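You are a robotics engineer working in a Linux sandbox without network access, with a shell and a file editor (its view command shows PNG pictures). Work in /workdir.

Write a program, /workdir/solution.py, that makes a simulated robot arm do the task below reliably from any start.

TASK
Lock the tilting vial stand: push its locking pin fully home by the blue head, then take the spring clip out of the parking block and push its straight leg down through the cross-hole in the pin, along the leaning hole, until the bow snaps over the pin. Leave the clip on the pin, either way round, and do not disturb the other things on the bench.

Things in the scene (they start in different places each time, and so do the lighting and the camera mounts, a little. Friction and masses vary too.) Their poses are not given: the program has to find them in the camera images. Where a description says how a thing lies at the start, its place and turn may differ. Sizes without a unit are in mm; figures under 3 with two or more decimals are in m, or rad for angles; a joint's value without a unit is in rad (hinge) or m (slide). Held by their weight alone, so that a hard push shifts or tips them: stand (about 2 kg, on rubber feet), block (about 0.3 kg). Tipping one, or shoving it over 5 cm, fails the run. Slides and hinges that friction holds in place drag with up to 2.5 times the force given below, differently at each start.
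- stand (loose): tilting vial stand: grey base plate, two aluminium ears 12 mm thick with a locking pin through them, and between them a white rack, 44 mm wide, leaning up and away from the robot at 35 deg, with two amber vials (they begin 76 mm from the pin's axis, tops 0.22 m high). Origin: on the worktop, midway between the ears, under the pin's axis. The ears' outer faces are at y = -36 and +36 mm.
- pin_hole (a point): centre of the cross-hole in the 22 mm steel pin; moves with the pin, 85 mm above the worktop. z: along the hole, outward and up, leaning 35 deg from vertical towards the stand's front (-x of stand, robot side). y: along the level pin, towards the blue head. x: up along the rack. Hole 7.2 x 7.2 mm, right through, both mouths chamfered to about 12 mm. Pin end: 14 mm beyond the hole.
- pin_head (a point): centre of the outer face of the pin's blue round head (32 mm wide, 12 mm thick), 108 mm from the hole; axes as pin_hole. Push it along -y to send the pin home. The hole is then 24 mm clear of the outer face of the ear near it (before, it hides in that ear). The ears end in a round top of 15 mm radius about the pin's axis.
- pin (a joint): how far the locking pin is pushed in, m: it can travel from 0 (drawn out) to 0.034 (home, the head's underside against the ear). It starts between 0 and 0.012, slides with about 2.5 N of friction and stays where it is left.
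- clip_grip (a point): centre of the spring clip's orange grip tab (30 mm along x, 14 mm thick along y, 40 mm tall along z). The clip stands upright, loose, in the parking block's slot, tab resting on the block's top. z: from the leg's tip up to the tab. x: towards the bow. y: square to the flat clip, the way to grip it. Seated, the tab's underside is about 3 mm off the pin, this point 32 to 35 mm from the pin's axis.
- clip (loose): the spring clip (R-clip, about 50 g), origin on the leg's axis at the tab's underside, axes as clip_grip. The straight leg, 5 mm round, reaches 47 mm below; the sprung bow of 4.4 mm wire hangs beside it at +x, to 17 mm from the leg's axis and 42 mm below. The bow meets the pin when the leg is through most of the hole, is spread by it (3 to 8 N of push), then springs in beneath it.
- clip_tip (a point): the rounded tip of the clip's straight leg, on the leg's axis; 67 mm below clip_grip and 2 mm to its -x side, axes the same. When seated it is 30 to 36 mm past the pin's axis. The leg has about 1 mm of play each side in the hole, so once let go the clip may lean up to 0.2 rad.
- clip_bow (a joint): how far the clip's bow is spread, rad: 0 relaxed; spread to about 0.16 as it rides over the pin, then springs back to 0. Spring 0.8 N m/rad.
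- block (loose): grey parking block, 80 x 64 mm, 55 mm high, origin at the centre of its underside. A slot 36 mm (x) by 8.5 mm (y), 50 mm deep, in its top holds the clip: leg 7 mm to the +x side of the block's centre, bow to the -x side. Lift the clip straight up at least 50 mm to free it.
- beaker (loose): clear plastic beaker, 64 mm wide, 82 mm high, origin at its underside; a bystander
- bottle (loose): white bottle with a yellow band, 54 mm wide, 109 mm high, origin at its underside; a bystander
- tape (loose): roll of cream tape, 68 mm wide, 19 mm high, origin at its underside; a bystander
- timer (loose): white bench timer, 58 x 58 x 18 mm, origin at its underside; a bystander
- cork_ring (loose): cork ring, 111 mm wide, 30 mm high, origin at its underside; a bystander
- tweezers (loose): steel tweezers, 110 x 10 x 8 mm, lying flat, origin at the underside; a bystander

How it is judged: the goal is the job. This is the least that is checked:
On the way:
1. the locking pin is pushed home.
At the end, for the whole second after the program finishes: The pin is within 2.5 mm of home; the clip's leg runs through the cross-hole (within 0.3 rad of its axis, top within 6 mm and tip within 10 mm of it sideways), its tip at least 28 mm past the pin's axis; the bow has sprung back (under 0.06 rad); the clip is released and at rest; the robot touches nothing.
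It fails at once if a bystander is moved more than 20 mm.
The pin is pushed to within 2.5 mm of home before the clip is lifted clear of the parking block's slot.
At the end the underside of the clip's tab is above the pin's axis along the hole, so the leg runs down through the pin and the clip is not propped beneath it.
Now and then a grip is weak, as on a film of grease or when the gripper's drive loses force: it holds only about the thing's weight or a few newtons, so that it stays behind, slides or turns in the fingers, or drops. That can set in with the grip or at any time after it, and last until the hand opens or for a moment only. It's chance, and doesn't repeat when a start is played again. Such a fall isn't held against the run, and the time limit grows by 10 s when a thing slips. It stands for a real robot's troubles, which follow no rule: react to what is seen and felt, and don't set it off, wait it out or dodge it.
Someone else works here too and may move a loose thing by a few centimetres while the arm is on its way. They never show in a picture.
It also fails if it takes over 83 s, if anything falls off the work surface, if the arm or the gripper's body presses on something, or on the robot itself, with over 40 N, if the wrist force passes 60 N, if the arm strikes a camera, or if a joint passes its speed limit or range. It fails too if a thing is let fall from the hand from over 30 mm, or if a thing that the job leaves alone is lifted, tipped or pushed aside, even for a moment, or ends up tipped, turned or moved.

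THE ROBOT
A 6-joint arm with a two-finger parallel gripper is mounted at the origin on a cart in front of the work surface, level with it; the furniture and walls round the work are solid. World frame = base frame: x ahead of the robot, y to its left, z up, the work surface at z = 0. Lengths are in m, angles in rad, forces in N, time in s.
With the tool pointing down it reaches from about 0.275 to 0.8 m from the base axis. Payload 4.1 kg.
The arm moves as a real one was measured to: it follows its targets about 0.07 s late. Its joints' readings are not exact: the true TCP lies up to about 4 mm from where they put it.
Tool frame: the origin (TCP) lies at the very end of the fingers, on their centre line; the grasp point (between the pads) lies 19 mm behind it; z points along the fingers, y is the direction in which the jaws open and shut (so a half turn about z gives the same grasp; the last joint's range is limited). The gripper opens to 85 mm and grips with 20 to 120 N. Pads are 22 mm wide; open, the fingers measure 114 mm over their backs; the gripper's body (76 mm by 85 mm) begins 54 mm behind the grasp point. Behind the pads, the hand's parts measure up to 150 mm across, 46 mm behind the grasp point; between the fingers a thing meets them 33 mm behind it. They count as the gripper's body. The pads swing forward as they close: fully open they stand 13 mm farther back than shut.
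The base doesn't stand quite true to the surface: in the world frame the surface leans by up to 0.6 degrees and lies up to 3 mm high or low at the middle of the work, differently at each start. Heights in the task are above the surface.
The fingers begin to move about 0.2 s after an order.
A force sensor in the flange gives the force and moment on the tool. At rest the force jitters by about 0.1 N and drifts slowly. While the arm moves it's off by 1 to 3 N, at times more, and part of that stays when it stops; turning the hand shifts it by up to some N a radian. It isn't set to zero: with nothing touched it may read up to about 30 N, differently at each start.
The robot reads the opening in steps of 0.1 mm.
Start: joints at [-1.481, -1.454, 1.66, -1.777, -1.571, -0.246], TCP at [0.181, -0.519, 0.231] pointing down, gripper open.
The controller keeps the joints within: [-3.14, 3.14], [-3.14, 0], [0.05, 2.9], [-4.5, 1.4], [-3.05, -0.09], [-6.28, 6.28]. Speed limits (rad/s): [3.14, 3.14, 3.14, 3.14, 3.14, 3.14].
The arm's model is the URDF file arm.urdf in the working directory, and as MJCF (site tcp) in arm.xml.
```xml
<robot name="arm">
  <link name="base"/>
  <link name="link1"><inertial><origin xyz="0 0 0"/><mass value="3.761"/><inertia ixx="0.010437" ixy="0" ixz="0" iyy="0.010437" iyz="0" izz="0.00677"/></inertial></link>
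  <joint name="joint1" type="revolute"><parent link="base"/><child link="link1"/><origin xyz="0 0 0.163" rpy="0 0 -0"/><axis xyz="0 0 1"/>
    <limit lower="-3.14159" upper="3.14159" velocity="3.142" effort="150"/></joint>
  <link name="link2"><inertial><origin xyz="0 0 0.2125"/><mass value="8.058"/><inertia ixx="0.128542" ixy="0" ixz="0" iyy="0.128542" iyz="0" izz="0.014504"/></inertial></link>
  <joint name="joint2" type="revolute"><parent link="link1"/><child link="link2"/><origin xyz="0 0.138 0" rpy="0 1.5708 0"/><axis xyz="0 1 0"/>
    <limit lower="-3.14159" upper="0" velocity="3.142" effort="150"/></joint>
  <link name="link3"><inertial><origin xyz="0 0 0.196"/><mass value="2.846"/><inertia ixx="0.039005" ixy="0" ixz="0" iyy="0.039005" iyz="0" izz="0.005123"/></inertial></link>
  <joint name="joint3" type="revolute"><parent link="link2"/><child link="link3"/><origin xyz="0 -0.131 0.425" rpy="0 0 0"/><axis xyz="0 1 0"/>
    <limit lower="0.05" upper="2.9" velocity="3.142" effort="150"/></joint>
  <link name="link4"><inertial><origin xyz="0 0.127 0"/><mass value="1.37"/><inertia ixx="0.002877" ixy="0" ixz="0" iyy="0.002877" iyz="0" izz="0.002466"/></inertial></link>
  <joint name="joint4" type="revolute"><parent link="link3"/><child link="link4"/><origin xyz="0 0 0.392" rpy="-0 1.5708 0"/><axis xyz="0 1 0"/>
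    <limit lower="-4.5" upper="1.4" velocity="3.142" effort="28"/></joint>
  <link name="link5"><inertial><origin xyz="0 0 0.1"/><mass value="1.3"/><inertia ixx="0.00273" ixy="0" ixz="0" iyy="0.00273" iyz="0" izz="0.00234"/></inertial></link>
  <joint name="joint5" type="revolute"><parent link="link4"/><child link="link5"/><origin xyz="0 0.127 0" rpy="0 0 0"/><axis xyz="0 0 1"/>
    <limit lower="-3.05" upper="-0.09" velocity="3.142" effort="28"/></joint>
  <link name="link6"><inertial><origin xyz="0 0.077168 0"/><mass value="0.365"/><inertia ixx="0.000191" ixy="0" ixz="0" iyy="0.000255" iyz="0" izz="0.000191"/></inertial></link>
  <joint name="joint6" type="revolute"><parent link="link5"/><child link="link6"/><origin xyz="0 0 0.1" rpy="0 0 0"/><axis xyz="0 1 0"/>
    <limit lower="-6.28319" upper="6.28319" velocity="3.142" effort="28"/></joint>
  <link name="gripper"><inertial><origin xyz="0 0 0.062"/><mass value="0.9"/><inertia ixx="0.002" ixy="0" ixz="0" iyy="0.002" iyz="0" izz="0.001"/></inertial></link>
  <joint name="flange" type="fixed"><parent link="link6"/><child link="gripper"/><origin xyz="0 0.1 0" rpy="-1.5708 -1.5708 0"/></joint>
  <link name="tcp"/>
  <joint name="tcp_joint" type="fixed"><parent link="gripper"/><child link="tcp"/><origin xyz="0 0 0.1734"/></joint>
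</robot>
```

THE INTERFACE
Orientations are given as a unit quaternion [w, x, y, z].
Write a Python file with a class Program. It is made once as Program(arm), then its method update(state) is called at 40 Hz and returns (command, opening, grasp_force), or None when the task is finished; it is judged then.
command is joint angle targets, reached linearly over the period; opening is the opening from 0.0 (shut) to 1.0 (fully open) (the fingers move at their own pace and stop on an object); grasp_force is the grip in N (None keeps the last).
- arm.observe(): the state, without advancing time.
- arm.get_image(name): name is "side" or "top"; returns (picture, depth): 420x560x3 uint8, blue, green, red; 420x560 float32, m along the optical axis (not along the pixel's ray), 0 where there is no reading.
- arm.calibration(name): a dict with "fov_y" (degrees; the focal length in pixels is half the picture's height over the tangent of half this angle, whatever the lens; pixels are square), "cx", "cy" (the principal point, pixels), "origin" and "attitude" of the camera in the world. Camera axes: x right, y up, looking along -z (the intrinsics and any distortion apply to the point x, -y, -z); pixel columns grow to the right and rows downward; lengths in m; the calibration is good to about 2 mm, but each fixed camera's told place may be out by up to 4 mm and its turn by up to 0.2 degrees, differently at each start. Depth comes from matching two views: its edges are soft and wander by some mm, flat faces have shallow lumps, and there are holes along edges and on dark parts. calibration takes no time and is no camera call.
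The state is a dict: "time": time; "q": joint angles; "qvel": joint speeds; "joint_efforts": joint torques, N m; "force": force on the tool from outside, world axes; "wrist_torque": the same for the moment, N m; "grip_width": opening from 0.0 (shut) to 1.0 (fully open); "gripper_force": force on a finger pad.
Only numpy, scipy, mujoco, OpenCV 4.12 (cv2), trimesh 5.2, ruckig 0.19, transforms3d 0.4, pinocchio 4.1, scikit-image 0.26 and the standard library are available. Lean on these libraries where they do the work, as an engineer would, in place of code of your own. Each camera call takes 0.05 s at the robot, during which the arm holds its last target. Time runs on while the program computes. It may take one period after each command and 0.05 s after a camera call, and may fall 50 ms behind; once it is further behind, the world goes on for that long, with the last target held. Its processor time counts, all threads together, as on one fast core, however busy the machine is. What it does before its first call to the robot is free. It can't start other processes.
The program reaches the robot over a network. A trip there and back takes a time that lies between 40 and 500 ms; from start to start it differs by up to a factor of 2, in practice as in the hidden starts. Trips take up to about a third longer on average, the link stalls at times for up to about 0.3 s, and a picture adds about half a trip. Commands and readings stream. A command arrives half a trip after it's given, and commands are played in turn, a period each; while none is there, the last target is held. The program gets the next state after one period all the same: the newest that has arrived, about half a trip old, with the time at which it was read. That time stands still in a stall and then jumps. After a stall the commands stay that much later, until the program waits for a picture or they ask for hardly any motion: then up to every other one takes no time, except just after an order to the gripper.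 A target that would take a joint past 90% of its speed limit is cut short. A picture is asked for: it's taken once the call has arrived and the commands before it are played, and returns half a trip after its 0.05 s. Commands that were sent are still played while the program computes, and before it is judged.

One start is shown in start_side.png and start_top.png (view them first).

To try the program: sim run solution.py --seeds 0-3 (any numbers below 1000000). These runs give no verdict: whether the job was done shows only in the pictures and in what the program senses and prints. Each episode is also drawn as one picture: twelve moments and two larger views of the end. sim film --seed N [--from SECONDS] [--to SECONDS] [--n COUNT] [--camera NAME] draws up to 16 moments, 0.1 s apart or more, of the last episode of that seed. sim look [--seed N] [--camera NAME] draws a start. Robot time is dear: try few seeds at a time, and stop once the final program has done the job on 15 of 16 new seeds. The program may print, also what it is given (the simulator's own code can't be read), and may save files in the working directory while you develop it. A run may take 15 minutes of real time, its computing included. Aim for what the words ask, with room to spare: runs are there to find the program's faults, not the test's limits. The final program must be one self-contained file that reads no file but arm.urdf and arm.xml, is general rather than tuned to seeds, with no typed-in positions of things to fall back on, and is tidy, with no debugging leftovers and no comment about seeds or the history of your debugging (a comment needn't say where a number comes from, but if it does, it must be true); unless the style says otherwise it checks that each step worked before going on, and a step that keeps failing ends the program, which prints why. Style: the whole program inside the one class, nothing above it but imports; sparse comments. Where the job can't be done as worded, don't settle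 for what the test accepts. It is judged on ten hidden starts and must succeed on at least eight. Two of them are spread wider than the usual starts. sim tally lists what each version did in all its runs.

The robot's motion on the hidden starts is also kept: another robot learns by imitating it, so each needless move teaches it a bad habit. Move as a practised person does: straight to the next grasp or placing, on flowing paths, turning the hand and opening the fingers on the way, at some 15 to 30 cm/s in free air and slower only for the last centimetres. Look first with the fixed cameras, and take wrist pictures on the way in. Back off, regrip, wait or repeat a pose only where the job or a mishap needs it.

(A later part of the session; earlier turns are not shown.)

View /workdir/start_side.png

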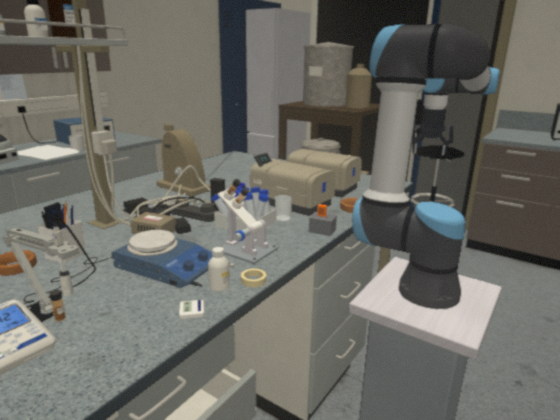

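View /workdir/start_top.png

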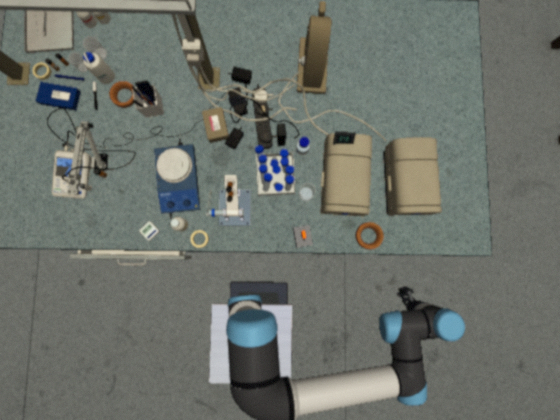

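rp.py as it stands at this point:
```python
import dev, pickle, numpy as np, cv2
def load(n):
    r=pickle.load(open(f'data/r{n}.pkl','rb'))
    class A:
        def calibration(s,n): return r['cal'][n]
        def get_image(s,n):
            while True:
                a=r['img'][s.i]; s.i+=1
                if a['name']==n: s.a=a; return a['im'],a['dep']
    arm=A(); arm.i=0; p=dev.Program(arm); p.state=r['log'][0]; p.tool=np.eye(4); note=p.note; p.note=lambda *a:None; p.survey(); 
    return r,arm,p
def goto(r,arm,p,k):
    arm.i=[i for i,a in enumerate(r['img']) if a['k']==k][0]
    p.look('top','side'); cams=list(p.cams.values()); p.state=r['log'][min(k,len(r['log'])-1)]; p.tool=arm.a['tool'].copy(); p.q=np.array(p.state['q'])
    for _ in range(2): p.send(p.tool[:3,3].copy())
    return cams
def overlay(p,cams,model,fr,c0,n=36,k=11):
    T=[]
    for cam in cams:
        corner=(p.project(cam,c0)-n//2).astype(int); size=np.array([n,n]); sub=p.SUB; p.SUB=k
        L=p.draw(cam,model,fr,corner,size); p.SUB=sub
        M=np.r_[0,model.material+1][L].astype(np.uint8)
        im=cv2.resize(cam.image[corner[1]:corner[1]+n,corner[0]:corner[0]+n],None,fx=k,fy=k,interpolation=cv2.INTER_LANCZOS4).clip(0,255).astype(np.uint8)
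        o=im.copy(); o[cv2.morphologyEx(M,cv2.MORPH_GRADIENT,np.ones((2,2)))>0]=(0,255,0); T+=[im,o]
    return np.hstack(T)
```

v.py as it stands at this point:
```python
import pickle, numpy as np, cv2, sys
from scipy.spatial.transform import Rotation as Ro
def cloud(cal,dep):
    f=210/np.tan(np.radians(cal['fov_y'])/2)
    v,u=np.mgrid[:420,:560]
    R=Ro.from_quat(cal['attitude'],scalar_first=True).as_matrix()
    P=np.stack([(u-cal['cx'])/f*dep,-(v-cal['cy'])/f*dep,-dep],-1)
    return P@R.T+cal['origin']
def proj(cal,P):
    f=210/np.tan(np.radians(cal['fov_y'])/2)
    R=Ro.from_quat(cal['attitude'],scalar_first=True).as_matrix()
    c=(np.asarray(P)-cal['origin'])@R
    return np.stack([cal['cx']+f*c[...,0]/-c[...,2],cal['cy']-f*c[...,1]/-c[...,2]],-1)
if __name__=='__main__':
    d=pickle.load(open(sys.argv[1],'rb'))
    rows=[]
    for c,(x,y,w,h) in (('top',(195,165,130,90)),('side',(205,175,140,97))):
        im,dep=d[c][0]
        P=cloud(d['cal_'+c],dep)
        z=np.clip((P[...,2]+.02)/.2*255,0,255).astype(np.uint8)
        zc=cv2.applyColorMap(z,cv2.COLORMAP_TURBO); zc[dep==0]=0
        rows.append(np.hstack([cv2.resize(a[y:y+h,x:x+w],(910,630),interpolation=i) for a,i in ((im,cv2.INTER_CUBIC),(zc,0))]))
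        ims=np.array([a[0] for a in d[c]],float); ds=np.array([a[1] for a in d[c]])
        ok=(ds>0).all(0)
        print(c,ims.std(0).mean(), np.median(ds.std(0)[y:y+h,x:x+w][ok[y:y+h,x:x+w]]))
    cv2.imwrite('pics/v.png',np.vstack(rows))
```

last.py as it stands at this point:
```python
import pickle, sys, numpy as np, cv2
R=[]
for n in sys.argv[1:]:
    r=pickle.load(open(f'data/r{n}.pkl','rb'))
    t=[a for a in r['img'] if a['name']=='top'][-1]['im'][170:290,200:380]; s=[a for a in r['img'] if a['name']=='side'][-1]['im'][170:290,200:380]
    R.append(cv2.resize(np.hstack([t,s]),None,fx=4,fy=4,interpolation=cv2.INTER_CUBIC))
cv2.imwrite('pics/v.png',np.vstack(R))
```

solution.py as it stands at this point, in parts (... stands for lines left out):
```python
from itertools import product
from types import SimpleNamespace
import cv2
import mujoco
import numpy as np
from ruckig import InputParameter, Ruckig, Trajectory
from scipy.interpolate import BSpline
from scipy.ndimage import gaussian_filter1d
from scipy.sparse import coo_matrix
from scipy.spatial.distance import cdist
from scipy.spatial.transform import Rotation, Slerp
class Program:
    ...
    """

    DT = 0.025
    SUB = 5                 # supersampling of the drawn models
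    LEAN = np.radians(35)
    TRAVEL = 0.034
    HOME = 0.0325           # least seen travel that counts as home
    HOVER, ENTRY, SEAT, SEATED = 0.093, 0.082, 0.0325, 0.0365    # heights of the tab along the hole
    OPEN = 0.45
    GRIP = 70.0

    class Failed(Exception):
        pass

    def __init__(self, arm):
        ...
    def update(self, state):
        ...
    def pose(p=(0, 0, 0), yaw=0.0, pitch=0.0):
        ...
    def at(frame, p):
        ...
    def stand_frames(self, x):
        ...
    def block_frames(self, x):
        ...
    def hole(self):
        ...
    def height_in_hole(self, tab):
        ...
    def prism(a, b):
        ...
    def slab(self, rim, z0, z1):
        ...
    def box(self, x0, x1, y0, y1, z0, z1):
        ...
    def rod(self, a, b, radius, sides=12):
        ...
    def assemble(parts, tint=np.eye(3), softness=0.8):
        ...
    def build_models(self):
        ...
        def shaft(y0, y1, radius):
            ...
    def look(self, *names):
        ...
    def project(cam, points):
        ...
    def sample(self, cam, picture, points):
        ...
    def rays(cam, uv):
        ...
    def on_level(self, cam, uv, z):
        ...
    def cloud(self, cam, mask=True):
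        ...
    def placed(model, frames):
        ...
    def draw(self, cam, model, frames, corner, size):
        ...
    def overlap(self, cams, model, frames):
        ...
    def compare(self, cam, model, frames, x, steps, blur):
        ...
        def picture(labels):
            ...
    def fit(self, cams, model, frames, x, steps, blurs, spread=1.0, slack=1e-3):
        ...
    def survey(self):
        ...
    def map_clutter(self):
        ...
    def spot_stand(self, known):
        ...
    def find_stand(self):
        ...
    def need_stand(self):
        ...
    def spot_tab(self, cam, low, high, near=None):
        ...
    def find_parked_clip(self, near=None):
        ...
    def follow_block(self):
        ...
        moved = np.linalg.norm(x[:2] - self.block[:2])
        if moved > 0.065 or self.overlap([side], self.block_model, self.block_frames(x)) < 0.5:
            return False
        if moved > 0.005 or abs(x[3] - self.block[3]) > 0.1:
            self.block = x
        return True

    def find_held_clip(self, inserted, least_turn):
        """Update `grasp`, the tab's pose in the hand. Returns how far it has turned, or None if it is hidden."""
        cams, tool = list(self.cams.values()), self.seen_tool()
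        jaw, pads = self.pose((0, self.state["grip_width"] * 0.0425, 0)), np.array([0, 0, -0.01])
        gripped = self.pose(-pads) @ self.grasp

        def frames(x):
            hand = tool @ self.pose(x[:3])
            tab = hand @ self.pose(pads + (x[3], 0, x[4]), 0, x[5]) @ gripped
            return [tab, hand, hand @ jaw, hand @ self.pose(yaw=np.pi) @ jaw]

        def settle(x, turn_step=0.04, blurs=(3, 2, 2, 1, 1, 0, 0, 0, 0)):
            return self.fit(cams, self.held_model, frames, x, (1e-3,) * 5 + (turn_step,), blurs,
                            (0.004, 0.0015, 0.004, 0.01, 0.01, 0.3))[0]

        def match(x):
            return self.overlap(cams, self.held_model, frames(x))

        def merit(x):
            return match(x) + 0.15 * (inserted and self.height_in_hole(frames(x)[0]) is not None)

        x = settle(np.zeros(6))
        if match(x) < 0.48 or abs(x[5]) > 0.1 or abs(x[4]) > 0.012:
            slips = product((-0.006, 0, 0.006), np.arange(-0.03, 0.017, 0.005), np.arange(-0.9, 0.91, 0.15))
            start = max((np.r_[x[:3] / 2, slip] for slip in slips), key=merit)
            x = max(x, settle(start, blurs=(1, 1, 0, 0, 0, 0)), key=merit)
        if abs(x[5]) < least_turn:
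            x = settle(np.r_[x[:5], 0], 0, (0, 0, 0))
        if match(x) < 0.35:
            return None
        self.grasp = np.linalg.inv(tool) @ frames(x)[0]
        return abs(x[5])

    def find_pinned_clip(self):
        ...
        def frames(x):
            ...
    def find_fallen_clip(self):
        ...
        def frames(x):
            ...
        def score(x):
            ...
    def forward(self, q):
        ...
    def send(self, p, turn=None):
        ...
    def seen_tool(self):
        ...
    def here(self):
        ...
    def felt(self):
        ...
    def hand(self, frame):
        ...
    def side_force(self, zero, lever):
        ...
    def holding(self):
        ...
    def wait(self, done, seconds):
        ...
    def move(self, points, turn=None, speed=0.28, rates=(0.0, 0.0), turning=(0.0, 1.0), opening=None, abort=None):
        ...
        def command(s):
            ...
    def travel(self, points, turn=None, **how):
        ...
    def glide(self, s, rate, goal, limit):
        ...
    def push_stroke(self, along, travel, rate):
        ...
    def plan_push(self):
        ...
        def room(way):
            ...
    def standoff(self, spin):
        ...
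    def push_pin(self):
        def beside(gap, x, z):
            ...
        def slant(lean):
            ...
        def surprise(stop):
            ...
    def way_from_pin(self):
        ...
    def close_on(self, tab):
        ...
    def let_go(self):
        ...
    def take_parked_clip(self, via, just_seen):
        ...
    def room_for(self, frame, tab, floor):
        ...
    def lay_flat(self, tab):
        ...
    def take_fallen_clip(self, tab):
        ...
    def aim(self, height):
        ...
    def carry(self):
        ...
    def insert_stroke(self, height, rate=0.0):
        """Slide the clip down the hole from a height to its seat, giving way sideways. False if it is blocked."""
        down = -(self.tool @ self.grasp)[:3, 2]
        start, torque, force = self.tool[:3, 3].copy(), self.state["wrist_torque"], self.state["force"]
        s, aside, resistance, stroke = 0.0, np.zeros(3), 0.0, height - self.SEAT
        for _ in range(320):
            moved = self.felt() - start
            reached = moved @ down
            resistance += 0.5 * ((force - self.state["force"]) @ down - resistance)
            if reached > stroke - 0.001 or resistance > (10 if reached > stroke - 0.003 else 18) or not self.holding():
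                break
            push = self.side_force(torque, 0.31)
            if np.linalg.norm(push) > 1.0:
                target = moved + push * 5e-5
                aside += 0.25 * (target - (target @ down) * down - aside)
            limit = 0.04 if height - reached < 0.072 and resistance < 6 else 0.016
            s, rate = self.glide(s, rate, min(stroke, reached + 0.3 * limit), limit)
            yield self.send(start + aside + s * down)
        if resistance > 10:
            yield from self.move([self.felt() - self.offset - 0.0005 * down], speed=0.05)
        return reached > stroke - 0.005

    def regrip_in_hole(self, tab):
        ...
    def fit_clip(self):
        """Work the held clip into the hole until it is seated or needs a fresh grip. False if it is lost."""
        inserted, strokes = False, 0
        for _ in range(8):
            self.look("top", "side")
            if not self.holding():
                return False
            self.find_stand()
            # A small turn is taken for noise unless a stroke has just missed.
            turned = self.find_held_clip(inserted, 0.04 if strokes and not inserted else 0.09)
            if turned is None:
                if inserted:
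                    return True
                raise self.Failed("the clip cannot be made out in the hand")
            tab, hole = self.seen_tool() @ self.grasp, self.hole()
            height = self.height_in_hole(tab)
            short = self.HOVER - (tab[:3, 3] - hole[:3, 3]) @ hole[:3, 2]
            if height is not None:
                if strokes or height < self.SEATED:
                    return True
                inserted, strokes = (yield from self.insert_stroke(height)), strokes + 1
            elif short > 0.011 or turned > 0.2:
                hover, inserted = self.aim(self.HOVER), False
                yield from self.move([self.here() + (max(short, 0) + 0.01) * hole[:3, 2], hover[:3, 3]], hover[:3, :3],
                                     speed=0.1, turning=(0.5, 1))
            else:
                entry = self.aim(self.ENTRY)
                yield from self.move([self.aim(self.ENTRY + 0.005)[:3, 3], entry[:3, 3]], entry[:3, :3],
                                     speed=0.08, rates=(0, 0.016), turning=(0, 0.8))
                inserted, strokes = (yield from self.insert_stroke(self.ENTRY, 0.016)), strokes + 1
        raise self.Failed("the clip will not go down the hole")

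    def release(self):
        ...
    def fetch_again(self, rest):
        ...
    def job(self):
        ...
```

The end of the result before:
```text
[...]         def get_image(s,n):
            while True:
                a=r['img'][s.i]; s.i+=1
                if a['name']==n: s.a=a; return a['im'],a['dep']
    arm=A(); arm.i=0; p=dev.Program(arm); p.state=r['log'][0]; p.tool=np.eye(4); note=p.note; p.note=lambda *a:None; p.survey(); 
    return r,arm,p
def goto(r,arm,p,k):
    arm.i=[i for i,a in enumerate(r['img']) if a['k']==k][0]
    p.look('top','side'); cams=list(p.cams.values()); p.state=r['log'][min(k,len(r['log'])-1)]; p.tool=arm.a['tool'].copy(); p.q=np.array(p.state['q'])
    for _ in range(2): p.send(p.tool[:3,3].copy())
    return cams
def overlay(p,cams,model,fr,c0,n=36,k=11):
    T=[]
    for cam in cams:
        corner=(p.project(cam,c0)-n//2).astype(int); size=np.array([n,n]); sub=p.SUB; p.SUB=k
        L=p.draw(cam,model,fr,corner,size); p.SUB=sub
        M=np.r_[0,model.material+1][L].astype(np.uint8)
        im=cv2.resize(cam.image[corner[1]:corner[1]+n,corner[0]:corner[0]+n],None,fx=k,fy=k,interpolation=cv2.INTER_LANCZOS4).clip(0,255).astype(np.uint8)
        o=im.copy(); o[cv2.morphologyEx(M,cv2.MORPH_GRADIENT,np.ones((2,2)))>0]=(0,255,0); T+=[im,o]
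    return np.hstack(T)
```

```bash
cd /workdir && export OMP_NUM_THREADS=1 OPENBLAS_NUM_THREADS=1; cat > t16.py <<'E'
import pickle,sys,glob,os,numpy as np,cv2
files=sorted(glob.glob('data/r*.pkl'),key=os.path.getmtime)
rows=[]
for f in files:
    r=pickle.load(open(f,'rb')); L=r['log']; ks=sorted({a['k'] for a in r['img'] if a['name']=='side'})
    for a,b in zip(ks,ks[1:]):
        if b>=len(L) or a==0: continue
        s0,s1=L[a],L[b-1]
        down=s1['tool'][:3,2]
        if s1['op']!=0 or s0['op']!=0 or abs(down[2]+.82)>.06 or (s1['tool'][:3,3]-s0['tool'][:3,3])@down<.045: continue
        S=L[a:b+3]; end=max(s['tool'][:3,3]@down for s in S)
        h=np.array([32.5+(end-s['meas'][:3,3]@down)*1e3 for s in S]); i0=np.argmax(h<80)
        F=np.array([(S[i0]['force']-s['force'])@down for s in S]); M=np.array([(s['wrist_torque']-S[i0]['wrist_torque'])@s1['tool'][:3,1] for s in S])
        rows.append((f[6:-4],h[i0:],F[i0:],M[i0:])); break
W,H=400,190; T=[]
for n,h,F,M in rows:
    im=np.full((H,W,3),255,np.uint8); X=lambda h:(82-h)*W/54; Y=lambda f:H-60-np.clip(f,-6,14)*9
    for g in range(30,85,5): cv2.line(im,(int(X(g)),0),(int(X(g)),H),(225,)*3 if g%10 else (170,)*3)
    for g in (0,5,10): cv2.line(im,(0,int(Y(g))),(W,int(Y(g))),(200,)*3)
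    cv2.polylines(im,[np.c_[X(h),Y(F)].astype(np.int32)],False,(0,0,255),1,cv2.LINE_AA); cv2.polylines(im,[np.c_[X(h),Y(M*10)].astype(np.int32)],False,(255,0,0),1,cv2.LINE_AA)
    cv2.putText(im,n,(5,15),0,.5,(0,0,0)); cv2.rectangle(im,(0,0),(W-1,H-1),0); T.append(im)
while len(T)%4: T.append(T[0]*0)
cv2.imwrite('pics/v.png',np.vstack([np.hstack(T[i:i+4]) for i in range(0,len(T),4)])); print(len(rows))
pickle.dump(rows,open('strokes.pkl','wb'))
E
python t16.py
```

View /workdir/pics/v.png

```text
9
```

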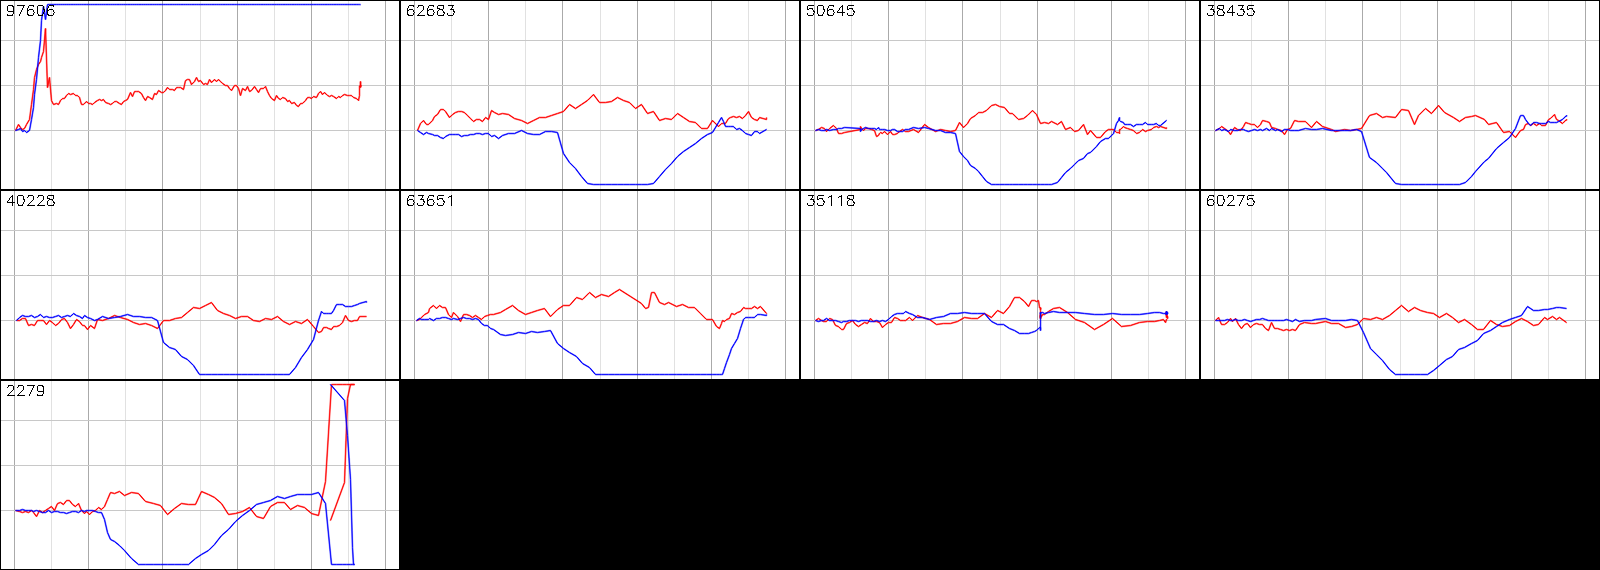

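```bash
cd /workdir && export OMP_NUM_THREADS=1 OPENBLAS_NUM_THREADS=1; cat > t17.py <<'E'
from rp import *
import sys
np.set_printoptions(precision=1,suppress=True)
n=int(sys.argv[1])
r=pickle.load(open(f'data/r{n}.pkl','rb'))
class A:
    i=0
    def calibration(s,n): return r['cal'][n]
    def get_image(s,n):
        a=r['img'][s.i]; s.i+=1; assert a['name']==n; return a['im'],a['dep']
import solution
class P(solution.Program):
    def fit(s,cams,model,frames,x,*a,**k):
        o=super().fit(cams,model,frames,x,*a,**k)
        name=[k for k,v in vars(s).items() if v is model][0]
        print('   ',name,len(cams),np.array(x)*1e3,'->',o[0]*1e3,o[1].ravel(),'misfit %.2f'%o[2], 'ov %.2f'%s.overlap(cams,model,frames(o[0])) if name!='stand_model' else '')
        if name in('held_model','tab_model'): s.last=(cams,model,frames(o[0]))
        return o
    def find_held_clip(s,*a):
        g=s.grasp.copy(); o=super().find_held_clip(*a); print('grasp',g[:3,3]*1e3,'->',s.grasp[:3,3]*1e3,'offset',s.offset*1e3,'tab in hole',(np.linalg.inv(s.hole())@s.seen_tool()@s.grasp)[:3,3]*1e3)
        T.append(overlay(s,*s.last,s.last[2][0][:3,3],n=44,k=9)); return o
    def find_pinned_clip(s):
        o=super().find_pinned_clip(); T.append(overlay(s,*s.last,s.last[2][0][:3,3],n=44,k=9)); return o
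T=[]; p=P(A())
for st in r['log']+r['log'][-1:]:
    if p.update(st) is None: break
cv2.imwrite('pics/v.png',np.vstack(T))
E
python t17.py 60275; echo; python t17.py 2279
```

View /workdir/pics/v.png

```text
    stand_model 1 [ 504.8   95.4    0.  -104.7    6. ] -> [508.1 100.9   0.  -95.6   6. ] [-0. -0.] misfit 0.18 
    stand_model 1 [508.1 100.9   0.  -95.6   6. ] -> [ 508.2  102.     0.  -105.     9.6] [ 0. -0.] misfit 0.22 
    stand_model 2 [ 508.2  102.     0.  -105.     9.6] -> [ 508.3   99.    -0.7 -102.8    9.6] [-0.8 -0.   1.7 -0.8] misfit 0.24 
    block_model 2 [  472.4  -164.9    74.3 -3099.6     0.      0. ] -> [  473.9  -165.8    71.8 -3001.1     4.9     8.9] [-0.2  0.2 -0.  -0. ] misfit 0.16 ov 0.84
    stand_model 1 [ 508.3   99.    -0.7 -102.8    9.6] -> [ 501.5  104.3   -0.7 -119.5    9.6] [-0.  0.] misfit 0.46 
    stand_model 1 [ 478.2  103.8   -0.7 -104.7    9.6] -> [ 483.8  107.1   -0.7 -109.5    9.6] [ 0. -0.] misfit 0.19 
    stand_model 1 [ 483.8  107.1   -0.7 -109.5    8. ] -> [ 483.9  107.2   -0.7 -107.4    9.4] [ 0. -0.] misfit 0.24 
    block_model 1 [  473.9  -165.8    71.8 -3001.1     4.9     8.9] -> [  474.6  -166.     71.8 -2987.      5.4     8.9] [0. 0.] misfit 0.17 ov 0.86
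    stand_model 1 [ 483.9  107.2   -0.7 -107.4   34. ] -> [ 483.7  107.5   -0.7 -112.3   34. ] [-0.  0.] misfit 0.22 
    stand_model 1 [ 483.7  107.5   -0.7 -112.3   30. ] -> [ 483.8  107.1   -0.7 -105.4   33. ] [ 0. -0.] misfit 0.28 
    held_model 2 [0. 0. 0. 0. 0. 0.] -> [ 0.7  0.1  1.4 -3.1 -0.8 -1.1] [ 0.  0. -0.  0.] misfit 0.03 ov 0.73
    held_model 2 [ 0.7  0.1  1.4 -3.1 -0.8  0. ] -> [ 0.8  0.1  2.  -3.4 -1.7  0. ] [ 0.  0. -0.  0.] misfit 0.03 ov 0.73
grasp [ 0.  0. -1.] -> [-2.6  0.1 -0.7] offset [-0.1 -1.3  0. ] tab in hole [-4.6  0.  92.7]
    stand_model 1 [ 483.8  107.1   -0.7 -105.4   34. ] -> [ 484.7  107.6   -0.7 -113.1   34. ] [ 0. -0.] misfit 0.36 
    stand_model 1 [ 484.7  107.6   -0.7 -113.1   30. ] -> [ 484.3  107.4   -0.7 -107.8   33.5] [ 0. -0.] misfit 0.42 
    held_model 2 [0. 0. 0. 0. 0. 0.] -> [  1.1  -0.    1.   -0.8  -0.2 -20.3] [ 0.  0. -0.  0.] misfit 0.04 ov 0.71
    held_model 2 [ 1.1 -0.   1.  -0.8 -0.2  0. ] -> [ 1.3  0.1  1.6 -1.3 -0.9  0. ] [ 0.  0. -0. -0.] misfit 0.03 ov 0.71
grasp [-2.6  0.1 -0.7] -> [-2.5  0.3  0.1] offset [-0.1 -1.3  0. ] tab in hole [-2.7 -0.5 31.9]
    stand_model 1 [ 484.3  107.4   -0.7 -107.8   34. ] -> [ 483.8  107.8   -0.7 -115.2   34. ] [0. 0.] misfit 0.25 
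    stand_model 1 [ 483.8  107.8   -0.7 -115.2   32. ] -> [ 483.7  107.3   -0.7 -108.2   33. ] [0. 0.] misfit 0.31 
    tab_model 2 [  -6.6    0.    33.  -200. ] -> [  -6.8   -2.5   28.6 -175. ] [ 0.  0. -0. -0.] misfit 0.05 ov 0.82
Done: pin home, clip seated (tab 29 mm from the pin's axis, lean 0.17 rad).

    stand_model 1 [564.1 112.2   0.  209.4   6. ] -> [565.8 113.9   0.  194.2   6. ] [-0. -0.] misfit 0.12 
    stand_model 1 [565.8 113.9   0.  194.2  10. ] -> [566.2 113.7   0.  195.6  12.3] [-0. -0.] misfit 0.15 
    stand_model 2 [566.2 113.7   0.  195.6  12.3] -> [570.3 110.   -4.  194.2  12.3] [-1.2  0.8  1.1 -0.4] misfit 0.23 
    block_model 2 [  454.4  -188.5    71.  -2987.5     0.      0. ] -> [  455.9  -188.8    68.8 -2916.5     5.     20.6] [-0.   0.2  0.  -0.1] misfit 0.14 ov 0.81
    stand_model 1 [570.3 110.   -4.  194.2  12.3] -> [569.9 110.4  -4.  191.9  12.3] [ 0. -0.] misfit 0.11 
    stand_model 1 [569.9 110.4  -4.  191.9  10. ] -> [570.3 110.   -4.  195.9  12.1] [-0.  0.] misfit 0.16 
    block_model 1 [  455.9  -188.8    68.8 -2916.5     5.     20.6] -> [  456.3  -189.3    68.8 -2903.7     5.     20.6] [0. 0.] misfit 0.14 ov 0.80
    stand_model 1 [570.3 110.   -4.  195.9  34. ] -> [570.4 110.4  -4.  191.3  34. ] [-0. -0.] misfit 0.21 
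    stand_model 1 [570.4 110.4  -4.  191.3  34. ] -> [570.4 110.5  -4.  189.9  36.2] [0. 0.] misfit 0.25 
    held_model 2 [0. 0. 0. 0. 0. 0.] -> [-1.7  0.3  1.1 -1.9 -0.1  5.1] [ 0.  0. -0.  0.] misfit 0.04 ov 0.47
    held_model 2 [  -0.9    0.1    0.6    0.   -15.  -150. ] -> [ -2.4   0.5   3.   -2.5 -14.1  -2.7] [ 0. -0.  0.  0.] misfit 0.04 ov 0.64
    held_model 2 [ -2.4   0.5   3.   -2.5 -14.1   0. ] -> [ -2.7   0.6   3.8  -3.1 -14.7   0. ] [ 0. -0. -0.  0.] misfit 0.04 ov 0.64
grasp [ 0.  0. -1.] -> [ -5.9   0.6 -11.9] offset [-0.7  3.6  0. ] tab in hole [ -7.7  -1.5 103.8]
    stand_model 1 [570.4 110.5  -4.  189.9  34. ] -> [571.  110.7  -4.  200.2  34. ] [-0. -0.] misfit 0.37 
    stand_model 1 [571.  110.7  -4.  200.2  34. ] -> [571.6 110.7  -4.  202.1  37.3] [-0. -0.] misfit 0.42 
    held_model 2 [0. 0. 0. 0. 0. 0.] -> [-0.5  0.3  4.   0.7  3.4 61.9] [ 0.  0. -0.  0.] misfit 0.05 ov 0.56
grasp [ -5.9   0.6 -11.9] -> [-5.8  0.9 -4.1] offset [-0.7  3.6  0. ] tab in hole [-3.8 -0.5 33.3]
    stand_model 1 [571.6 110.7  -4.  202.1  34. ] -> [572.1 110.6  -4.  204.7  34. ] [-0. -0.] misfit 0.24 
    stand_model 1 [572.1 110.6  -4.  204.7  34. ] -> [572.2 110.2  -4.  208.   34.8] [-0. -0.] misfit 0.28 
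    tab_model 2 [  -6.6    0.    33.  -200. ] -> [  -7.8   -0.7   28.9 -170.5] [ 0.  0. -0. -0.] misfit 0.04 ov 0.76
Done: pin home, clip seated (tab 29 mm from the pin's axis, lean 0.17 rad).
```

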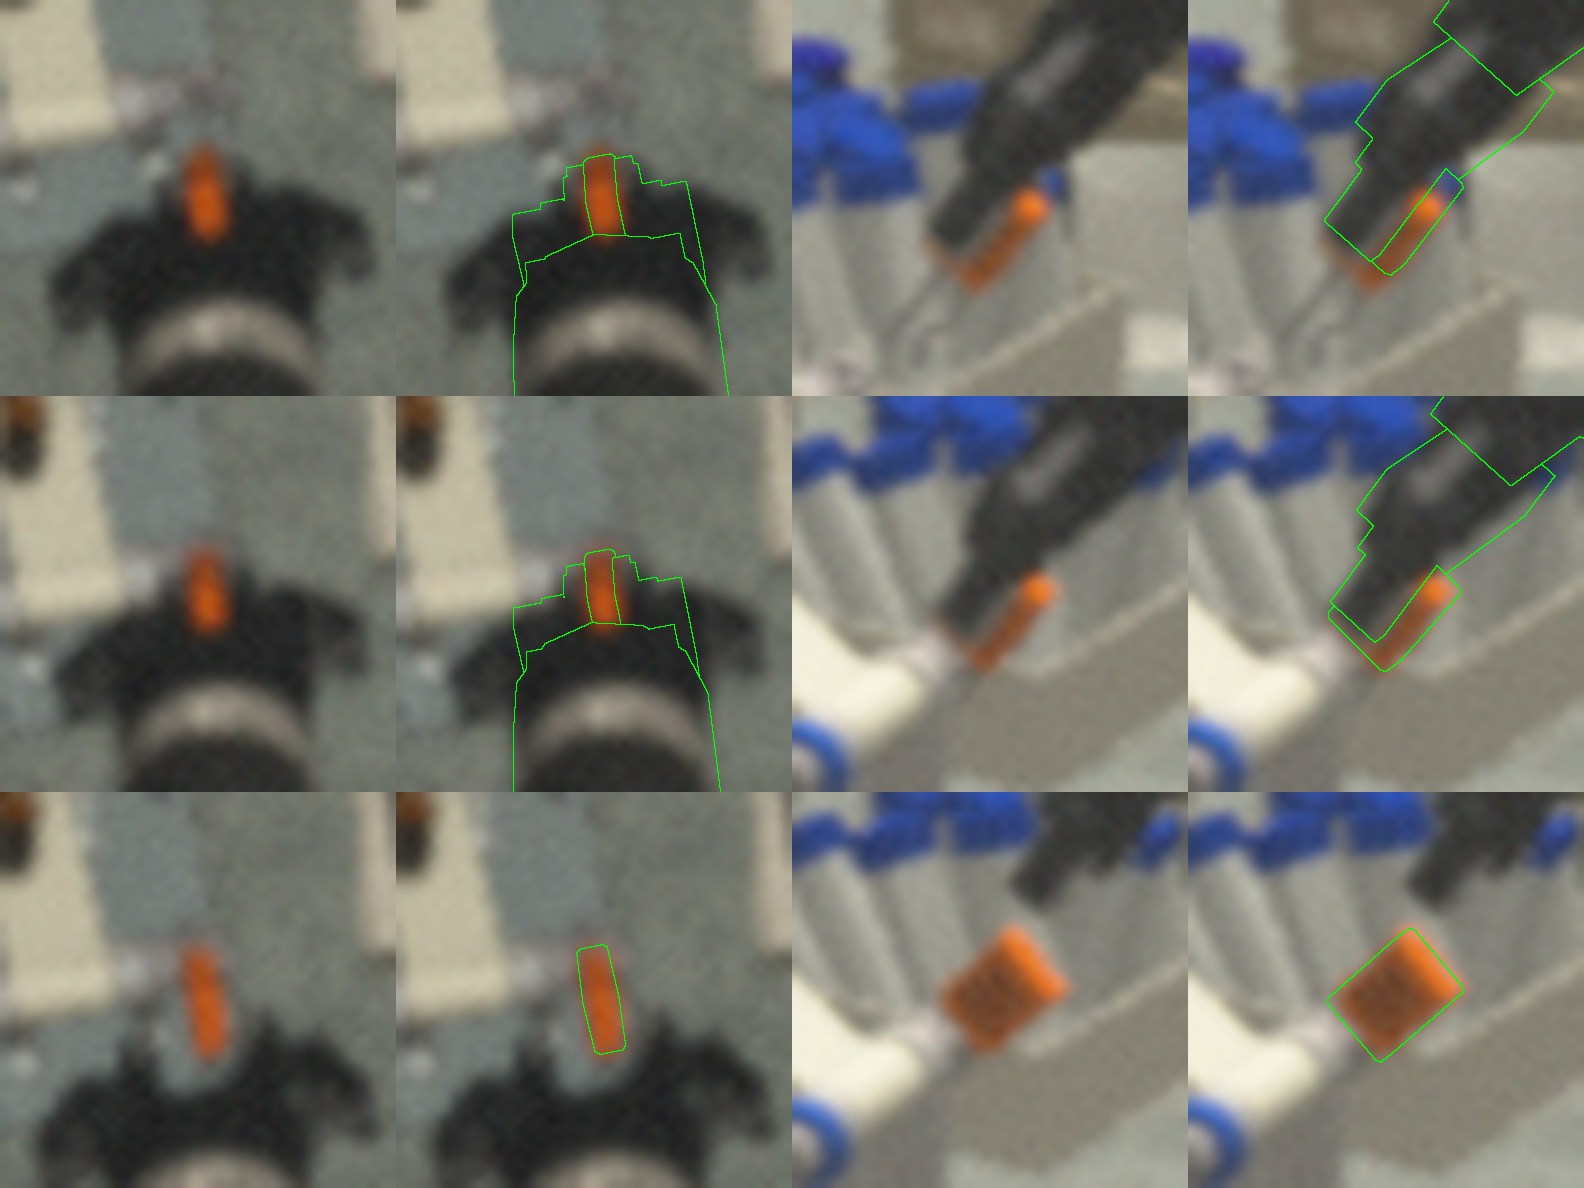

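```bash
cd /workdir && export OMP_NUM_THREADS=1 OPENBLAS_NUM_THREADS=1; cat > t18.py <<'E'
import pickle,numpy as np,cv2,glob,os
from v import proj
T=[]
for f in sorted(glob.glob('data/r*.pkl'),key=os.path.getmtime)[-9:]:
    r=pickle.load(open(f,'rb')); A=[a for a in r['img'] if a['tool'][2,2]>-.9 and a['tool'][2,2]<-.7 and r['log'][min(a['k'],len(r['log'])-1)]['grip_width']>.1][:2]
    if len(A)<2: continue
    row=[]
    for a in A:
        u,v=proj(r['cal'][a['name']],a['tool'][:3,3]).astype(int); im=a['im'][v-16:v+16,u-16:u+16]; b,g,rr=cv2.split(im.astype(float))
        s=(rr>1.4*b+40)&(g<.85*rr)&(g>.25*rr); l=(rr>1.4*b+15)&(g<.8*rr)&(g>.25*rr)
        m=np.dstack([np.uint8(s*128+l*127)]*3)
        row+=[cv2.resize(x,None,fx=5,fy=5,interpolation=cv2.INTER_NEAREST) for x in (im,m)]
    T.append(np.hstack(row))
if len(T)%2:T.append(T[0]*0)
cv2.imwrite('pics/v.png',np.vstack([np.hstack(T[i:i+2]) for i in range(0,len(T),2)]))
for n,h,F,M in pickle.load(open('strokes.pkl','rb')):
    print(n,[round(h[np.argmax(-M/.31>t)],1) for t in (.7,1,1.5,2)],'peak %.1f'%(-M/.31).max())
E
python t18.py
```

View /workdir/pics/v.png

```text
97606 [np.float64(79.9), np.float64(79.9), np.float64(79.9), np.float64(79.9)] peak 0.1
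62683 [np.float64(59.9), np.float64(59.1), np.float64(57.5), np.float64(55.9)] peak 3.2
50645 [np.float64(60.5), np.float64(59.4), np.float64(57.3), np.float64(56.2)] peak 2.9
38435 [np.float64(59.1), np.float64(58.2), np.float64(56.8), np.float64(54.8)] peak 3.2
40228 [np.float64(60.0), np.float64(58.3), np.float64(55.9), np.float64(54.3)] peak 3.6
63651 [np.float64(60.8), np.float64(59.9), np.float64(57.3), np.float64(55.6)] peak 4.0
35118 [np.float64(79.9), np.float64(79.9), np.float64(79.9), np.float64(79.9)] peak 0.5
60275 [np.float64(59.0), np.float64(59.0), np.float64(56.5), np.float64(55.6)] peak 2.3
2279 [np.float64(67.5), np.float64(67.0), np.float64(64.3), np.float64(62.3)] peak 6.8
```

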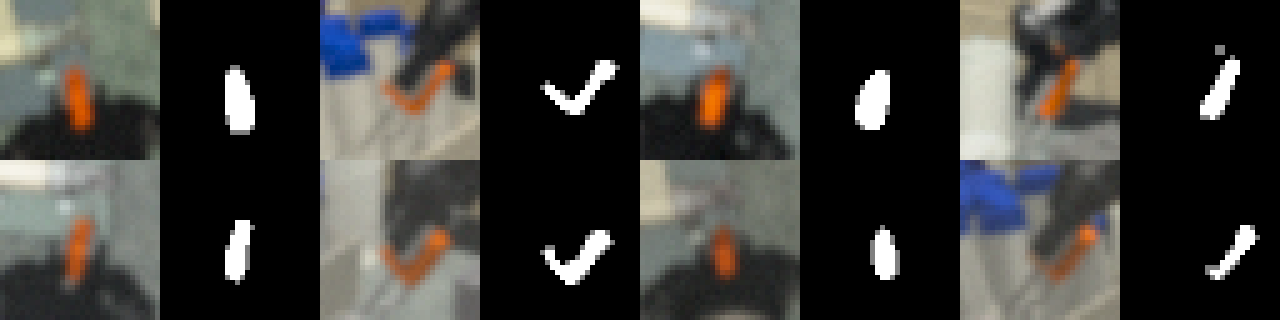

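```bash
cd /workdir && export OMP_NUM_THREADS=1 OPENBLAS_NUM_THREADS=1; cp solution.py v200.py && python - <<'E'
s=open('solution.py').read()
def rep(a,b):
    global s
    assert s.count(a)==1,a
    s=s.replace(a,b)
rep("def find_held_clip(self, inserted, least_turn):","def find_held_clip(self, inserted, pressed):")
rep("""        def merit(x):
            return match(x) + 0.15 * (inserted and self.height_in_hole(frames(x)[0]) is not None)
""","""        def merit(x):
            # Only a press on the pin can drive the clip deeper into the hand.
            deeper = 0 if pressed else max(-x[4] - 0.004, 0)
            return match(x) + 0.15 * (inserted and self.height_in_hole(frames(x)[0]) is not None) - 40 * deeper
""")
rep("""        if abs(x[5]) < least_turn:
""","""        # A small turn is taken for noise unless a stroke has just missed.
        if abs(x[5]) < (0.04 if pressed and not inserted else 0.09):
""")
rep("""            # A small turn is taken for noise unless a stroke has just missed.
            turned = self.find_held_clip(inserted, 0.04 if strokes and not inserted else 0.09)
""","""            turned = self.find_held_clip(inserted, strokes > 0)
""")
rep("""        down = -(self.tool @ self.grasp)[:3, 2]
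""","""        bow, _, down = ((self.tool @ self.grasp)[:3, :3] * (1, 1, -1)).T
""")
rep("""        s, aside, resistance, stroke = 0.0, np.zeros(3), 0.0, height - self.SEAT
""","""        s, aside, resistance, rubbing, stroke = 0.0, np.zeros(3), 0.0, 0.0, height - self.SEAT
""")
rep("""            push = self.side_force(torque, 0.31)
""","""            push = self.side_force(torque, 0.31)
            # The bow is felt to meet the pin 26 mm before the seat; that keeps the tab from striking the pin.
            if height - reached > 0.07:
                rubbing = max(push @ bow, 0)
            elif push @ bow > rubbing + 1:
                stroke = min(stroke, reached + 0.026)
""")
open('solution.py','w').write(s)
t=open('t17.py').read()
t=t.replace("T=[]; p=P(A())","""    def insert_stroke(s,h,*a):
        g=super().insert_stroke(h,*a); last=None
        while True:
            try: c=next(g)
            except StopIteration as e: return e.value
            l=g.gi_frame.f_locals
            if l['stroke']!=last or 0.052<h-l['reached']<.053: print('  height %.1f stroke ends at %.1f, bow force %.1f'%((h-l['reached'])*1e3,(h-l['stroke'])*1e3,l['push']@l['bow']))
            last=l['stroke']; yield c
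T=[]; p=P(A())""")
open('t17.py','w').write(t)
E
awk 'length>120' solution.py; python t17.py 60275 | grep -v stand_model; echo; python t17.py 2279 | grep -v stand_model
```

```text
    block_model 2 [  472.4  -164.9    74.3 -3099.6     0.      0. ] -> [  473.9  -165.8    71.8 -3001.1     4.9     8.9] [-0.2  0.2 -0.  -0. ] misfit 0.16 ov 0.84
    block_model 1 [  473.9  -165.8    71.8 -3001.1     4.9     8.9] -> [  474.6  -166.     71.8 -2987.      5.4     8.9] [0. 0.] misfit 0.17 ov 0.86
    held_model 2 [0. 0. 0. 0. 0. 0.] -> [ 0.7  0.1  1.4 -3.1 -0.8 -1.1] [ 0.  0. -0.  0.] misfit 0.03 ov 0.73
    held_model 2 [ 0.7  0.1  1.4 -3.1 -0.8  0. ] -> [ 0.8  0.1  2.  -3.4 -1.7  0. ] [ 0.  0. -0.  0.] misfit 0.03 ov 0.73
grasp [ 0.  0. -1.] -> [-2.6  0.1 -0.7] offset [-0.1 -1.3  0. ] tab in hole [-4.6  0.  92.7]
  height 88.4 stroke ends at 32.5, bow force 0.0
  height 59.0 stroke ends at 33.0, bow force 1.1
  height 52.2 stroke ends at 33.0, bow force 2.2
    held_model 2 [0. 0. 0. 0. 0. 0.] -> [  1.1  -0.    1.5  -0.8  -0.2 -15.1] [ 0.  0. -0. -0.] misfit 0.04 ov 0.70
    held_model 2 [ 1.1 -0.   1.5 -0.8 -0.2  0. ] -> [ 1.3  0.1  2.3 -1.4 -0.8  0. ] [ 0.  0. -0. -0.] misfit 0.03 ov 0.70
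grasp [-2.6  0.1 -0.7] -> [-2.6  0.2  0.8] offset [-0.1 -1.3  0. ] tab in hole [-2.8 -0.4 31.8]
    tab_model 2 [  -6.6    0.    33.  -200. ] -> [  -6.8   -2.5   28.6 -175. ] [ 0.  0. -0. -0.] misfit 0.05 ov 0.82
Done: pin home, clip seated (tab 29 mm from the pin's axis, lean 0.17 rad).

    block_model 2 [  454.4  -188.5    71.  -2987.5     0.      0. ] -> [  455.9  -188.8    68.8 -2916.5     5.     20.6] [-0.   0.2  0.  -0.1] misfit 0.14 ov 0.81
    block_model 1 [  455.9  -188.8    68.8 -2916.5     5.     20.6] -> [  456.3  -189.3    68.8 -2903.7     5.     20.6] [0. 0.] misfit 0.14 ov 0.80
    held_model 2 [0. 0. 0. 0. 0. 0.] -> [-1.7  0.3  1.1 -1.9 -0.1  5.1] [ 0.  0. -0.  0.] misfit 0.04 ov 0.47
    held_model 2 [-0.9  0.1  0.6 -6.  -5.   0. ] -> [-1.3  0.3  2.  -3.3 -1.3  9.4] [ 0.  0. -0.  0.] misfit 0.04 ov 0.50
    held_model 2 [-1.3  0.3  2.  -3.3 -1.3  0. ] -> [-1.8  0.4  2.9 -2.3 -2.   0. ] [ 0.  0. -0. -0.] misfit 0.04 ov 0.50
grasp [ 0.  0. -1.] -> [-4.2  0.4 -0.1] offset [-0.7  3.6  0. ] tab in hole [-6.  -1.2 92. ]
  height 82.7 stroke ends at 32.5, bow force 0.0
  height 52.5 stroke ends at 32.5, bow force 2.5
    held_model 2 [0. 0. 0. 0. 0. 0.] -> [-0.1  0.7  3.1  1.7  0.7 43.7] [ 0.  0. -0.  0.] misfit 0.04 ov 0.46
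    held_model 2 [ -0.1   0.3   1.6   0.  -15.    0. ] -> [ -0.5   0.9   5.5  -0.2 -14.7  81.7] [ 0. -0. -0.  0.] misfit 0.05 ov 0.60
    held_model 2 [ -0.5   0.9   5.5  -0.2 -14.7   0. ] -> [ -0.4   1.2   6.7   1.3 -14.6   0. ] [ 0.  0. -0.  0.] misfit 0.05 ov 0.60
grasp [-4.2  0.4 -0.1] -> [-3.3  1.5 -8.1] offset [-0.7  3.6  0. ] tab in hole [-1.6 -0.9 41.6]
    tab_model 2 [  -6.6    0.    33.  -200. ] -> [  -7.8   -0.7   28.9 -170.5] [ 0.  0. -0. -0.] misfit 0.04 ov 0.76
Done: pin home, clip seated (tab 29 mm from the pin's axis, lean 0.17 rad).
```

```bash
cd /workdir && sed -i 's/0.093, 0.082, 0.0325, 0.0365 /0.093, 0.082, 0.0325, 0.035 /; s/if strokes or height < self.SEATED:/if strokes or height < self.SEAT + 0.001:/' solution.py && diff v200.py solution.py; sim run dev.py --seeds 212 && export OMP_NUM_THREADS=1 OPENBLAS_NUM_THREADS=1 && python t17.py 2279 | grep -v stand_model
```

```text
27c27
<     HOVER, ENTRY, SEAT, SEATED = 0.093, 0.082, 0.0325, 0.0365    # heights of the tab along the hole
---
>     HOVER, ENTRY, SEAT, SEATED = 0.093, 0.082, 0.0325, 0.035    # heights of the tab along the hole
451c451
<     def find_held_clip(self, inserted, least_turn):
---
>     def find_held_clip(self, inserted, pressed):
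470c470,472
<             return match(x) + 0.15 * (inserted and self.height_in_hole(frames(x)[0]) is not None)
---
>             # Only a press on the pin can drive the clip deeper into the hand.
>             deeper = 0 if pressed else max(-x[4] - 0.004, 0)
>             return match(x) + 0.15 * (inserted and self.height_in_hole(frames(x)[0]) is not None) - 40 * deeper
477c479,480
<         if abs(x[5]) < least_turn:
---
>         # A small turn is taken for noise unless a stroke has just missed.
>         if abs(x[5]) < (0.04 if pressed and not inserted else 0.09):
857c860
<         down = -(self.tool @ self.grasp)[:3, 2]
---
>         bow, _, down = ((self.tool @ self.grasp)[:3, :3] * (1, 1, -1)).T
859c862
<         s, aside, resistance, stroke = 0.0, np.zeros(3), 0.0, height - self.SEAT
---
>         s, aside, resistance, rubbing, stroke = 0.0, np.zeros(3), 0.0, 0.0, height - self.SEAT
866a870,874
>             # The bow is felt to meet the pin 26 mm before the seat; that keeps the tab from striking the pin.
>             if height - reached > 0.07:
>                 rubbing = max(push @ bow, 0)
>             elif push @ bow > rubbing + 1:
>                 stroke = min(stroke, reached + 0.026)
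892,893c900
<             # A small turn is taken for noise unless a stroke has just missed.
<             turned = self.find_held_clip(inserted, 0.04 if strokes and not inserted else 0.09)
---
>             turned = self.find_held_clip(inserted, strokes > 0)
902c909
<                 if strokes or height < self.SEATED:
---
>                 if strokes or height < self.SEAT + 0.001:
seed 212: ran (18.34 s, 0.97 s of it while the program computed)
  peaks (forces smoothed over 0.04 s; joint_speed as a share of its limit): {'wrist_N': 13.04, 'joint_speed': 0.51}
  printed:
    Done: pin home, clip seated (tab 29 mm from the pin's axis, lean 0.16 rad).
    rec 2279
seed 212 drawn, picture: /workdir/pics/film_62_212.png
1 run
    block_model 2 [  454.4  -188.5    71.  -2987.5     0.      0. ] -> [  455.9  -188.8    68.8 -2916.5     5.     20.6] [-0.   0.2  0.  -0.1] misfit 0.14 ov 0.81
    block_model 1 [  455.9  -188.8    68.8 -2916.5     5.     20.6] -> [  456.2  -189.3    68.8 -2905.3     4.9    20.6] [ 0. -0.] misfit 0.14 ov 0.81
    held_model 2 [0. 0. 0. 0. 0. 0.] -> [-1.8  0.3  1.1 -1.9  0.1  3. ] [ 0.  0. -0.  0.] misfit 0.04 ov 0.47
    held_model 2 [ -0.9   0.2   0.6  -6.   -5.  150. ] -> [-1.4  0.3  2.  -3.1 -1.3 30.6] [ 0.  0. -0. -0.] misfit 0.04 ov 0.51
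    held_model 2 [-1.4  0.3  2.  -3.1 -1.3  0. ] -> [-1.9  0.4  2.3 -2.2 -1.3  0. ] [ 0.  0. -0. -0.] misfit 0.04 ov 0.49
grasp [ 0.  0. -1.] -> [-4.2  0.4  0. ] offset [-0.7  3.5  0. ] tab in hole [-6.1 -1.1 91.9]
  height 85.6 stroke ends at 32.5, bow force 0.0
  height 52.6 stroke ends at 32.5, bow force -0.3
    held_model 2 [0. 0. 0. 0. 0. 0.] -> [-1.3  0.2  0.5  1.5 -0.6 37.6] [ 0.  0. -0.  0.] misfit 0.04 ov 0.46
    held_model 2 [ -0.7   0.1   0.2   0.  -15.    0. ] -> [ -2.1   0.4   2.1  -0.1 -15.4  74.2] [ 0. -0. -0.  0.] misfit 0.05 ov 0.58
    held_model 2 [ -2.1   0.4   2.1  -0.1 -15.4   0. ] -> [ -2.2   0.5   2.8   1.2 -14.8   0. ] [ 0. -0. -0.  0.] misfit 0.05 ov 0.60
grasp [-4.2  0.4  0. ] -> [ -5.2   0.9 -11.9] offset [-0.7  3.5  0. ] tab in hole [-1.7 -1.  44.2]
    tab_model 2 [  -6.6    0.    33.  -200. ] -> [  -7.5   -1.6   28.6 -161.8] [ 0.  0. -0. -0.] misfit 0.03 ov 0.79
Done: pin home, clip seated (tab 29 mm from the pin's axis, lean 0.16 rad).
```

```bash
cd /workdir && export OMP_NUM_THREADS=1 OPENBLAS_NUM_THREADS=1; python t16.py && python - <<'E'
import pickle,numpy as np
n,h,F,M=pickle.load(open('strokes.pkl','rb'))[-1]
print(n)
for a,b,c in list(zip(h,F,M))[::3]: print('%.1f %.1f %.2f'%(a,b,-c/.31))
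E
```

```text
9
2279
80.0 0.0 -0.00
78.8 -0.4 0.03
77.6 -0.7 -0.01
76.4 -0.0 0.05
75.2 -0.0 0.04
74.0 0.6 -0.01
72.8 0.6 0.08
71.6 0.4 -0.57
70.5 -0.0 -1.41
68.6 1.1 -1.67
65.8 1.0 -1.81
62.9 0.9 -1.76
60.1 0.3 -1.64
57.2 0.2 -1.21
54.4 2.0 -0.56
51.7 3.0 -0.30
49.0 2.5 -0.41
46.2 1.4 -0.61
43.4 0.3 -0.89
40.6 1.0 -1.20
37.9 0.3 -1.61
35.7 0.0 -1.54
34.0 0.0 -1.29
32.5 -0.0 -0.94
```

```bash
cd /workdir && export OMP_NUM_THREADS=1 OPENBLAS_NUM_THREADS=1; python - <<'E'
import pickle,numpy as np
for n,h,F,M in pickle.load(open('strokes.pkl','rb')):
    b=-M/.31; rub=0; t=None
    for hh,bb in zip(h,b):
        if hh>70 or bb<rub: rub=bb
        elif bb>rub+1: t=hh; break
    print(n,t,round(rub,1))
E
```

```text
97606 None -13.9
62683 59.107363786912174 0.0
50645 59.92860590796545 -0.1
38435 59.10587089964073 -0.0
40228 59.9604172018248 -0.2
63651 58.18910837458377 0.2
35118 None -0.3
60275 59.03708078906075 -0.0
2279 55.34044418192322 -1.9
```

```bash
cd /workdir && python - <<'E'
s=open('solution.py').read()
a="""            if height - reached > 0.07:
                rubbing = max(push @ bow, 0)
"""
assert a in s
s=s.replace(a,"""            if height - reached > 0.07 or push @ bow < rubbing:
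                rubbing = push @ bow
""")
open('solution.py','w').write(s)
E
awk 'length>120' solution.py; sim run solution.py --seeds 300-303
```

```text
seed 300: ran (18.96 s, 0.75 s of it while the program computed)
  peaks (forces smoothed over 0.04 s; joint_speed as a share of its limit): {'wrist_N': 10.98, 'joint_speed': 0.42}; upsets: ['stand was moved 15 mm at 3.7 s']
  printed:
    Done: pin home, clip seated (tab 29 mm from the pin's axis, lean 0.21 rad).
seed 301: ran (23.14 s, 0.8 s of it while the program computed)
  peaks (forces smoothed over 0.04 s; joint_speed as a share of its limit): {'wrist_N': 9.18, 'joint_speed': 0.64}; upsets: ['stand was moved 23 mm at 3.5 s']
  printed:
    The clip is not in the hand; fetching it again.
    Done: pin home, clip seated (tab 30 mm from the pin's axis, lean 0.14 rad).
seed 302: ran (6.24 s, 0.75 s of it while the program computed)
  peaks (forces smoothed over 0.04 s; joint_speed as a share of its limit): {'wrist_N': 1.29, 'joint_speed': 0.24}; upsets: ['stand was moved 35 mm at 3.7 s']
  printed:
    Stopped: the stand cannot be made out in the top picture
seed 303: ran (18.47 s, 0.8 s of it while the program computed)
  peaks (forces smoothed over 0.04 s; joint_speed as a share of its limit): {'wrist_N': 12.55, 'joint_speed': 0.43}
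  printed:
    Done: pin home, clip seated (tab 31 mm from the pin's axis, lean 0.16 rad).
seed 300 drawn, picture: /workdir/pics/film_66_300.png
seed 301 drawn, picture: /workdir/pics/film_66_301.png
seed 302 drawn, picture: /workdir/pics/film_66_302.png
seed 303 drawn, picture: /workdir/pics/film_66_303.png
4 run
```

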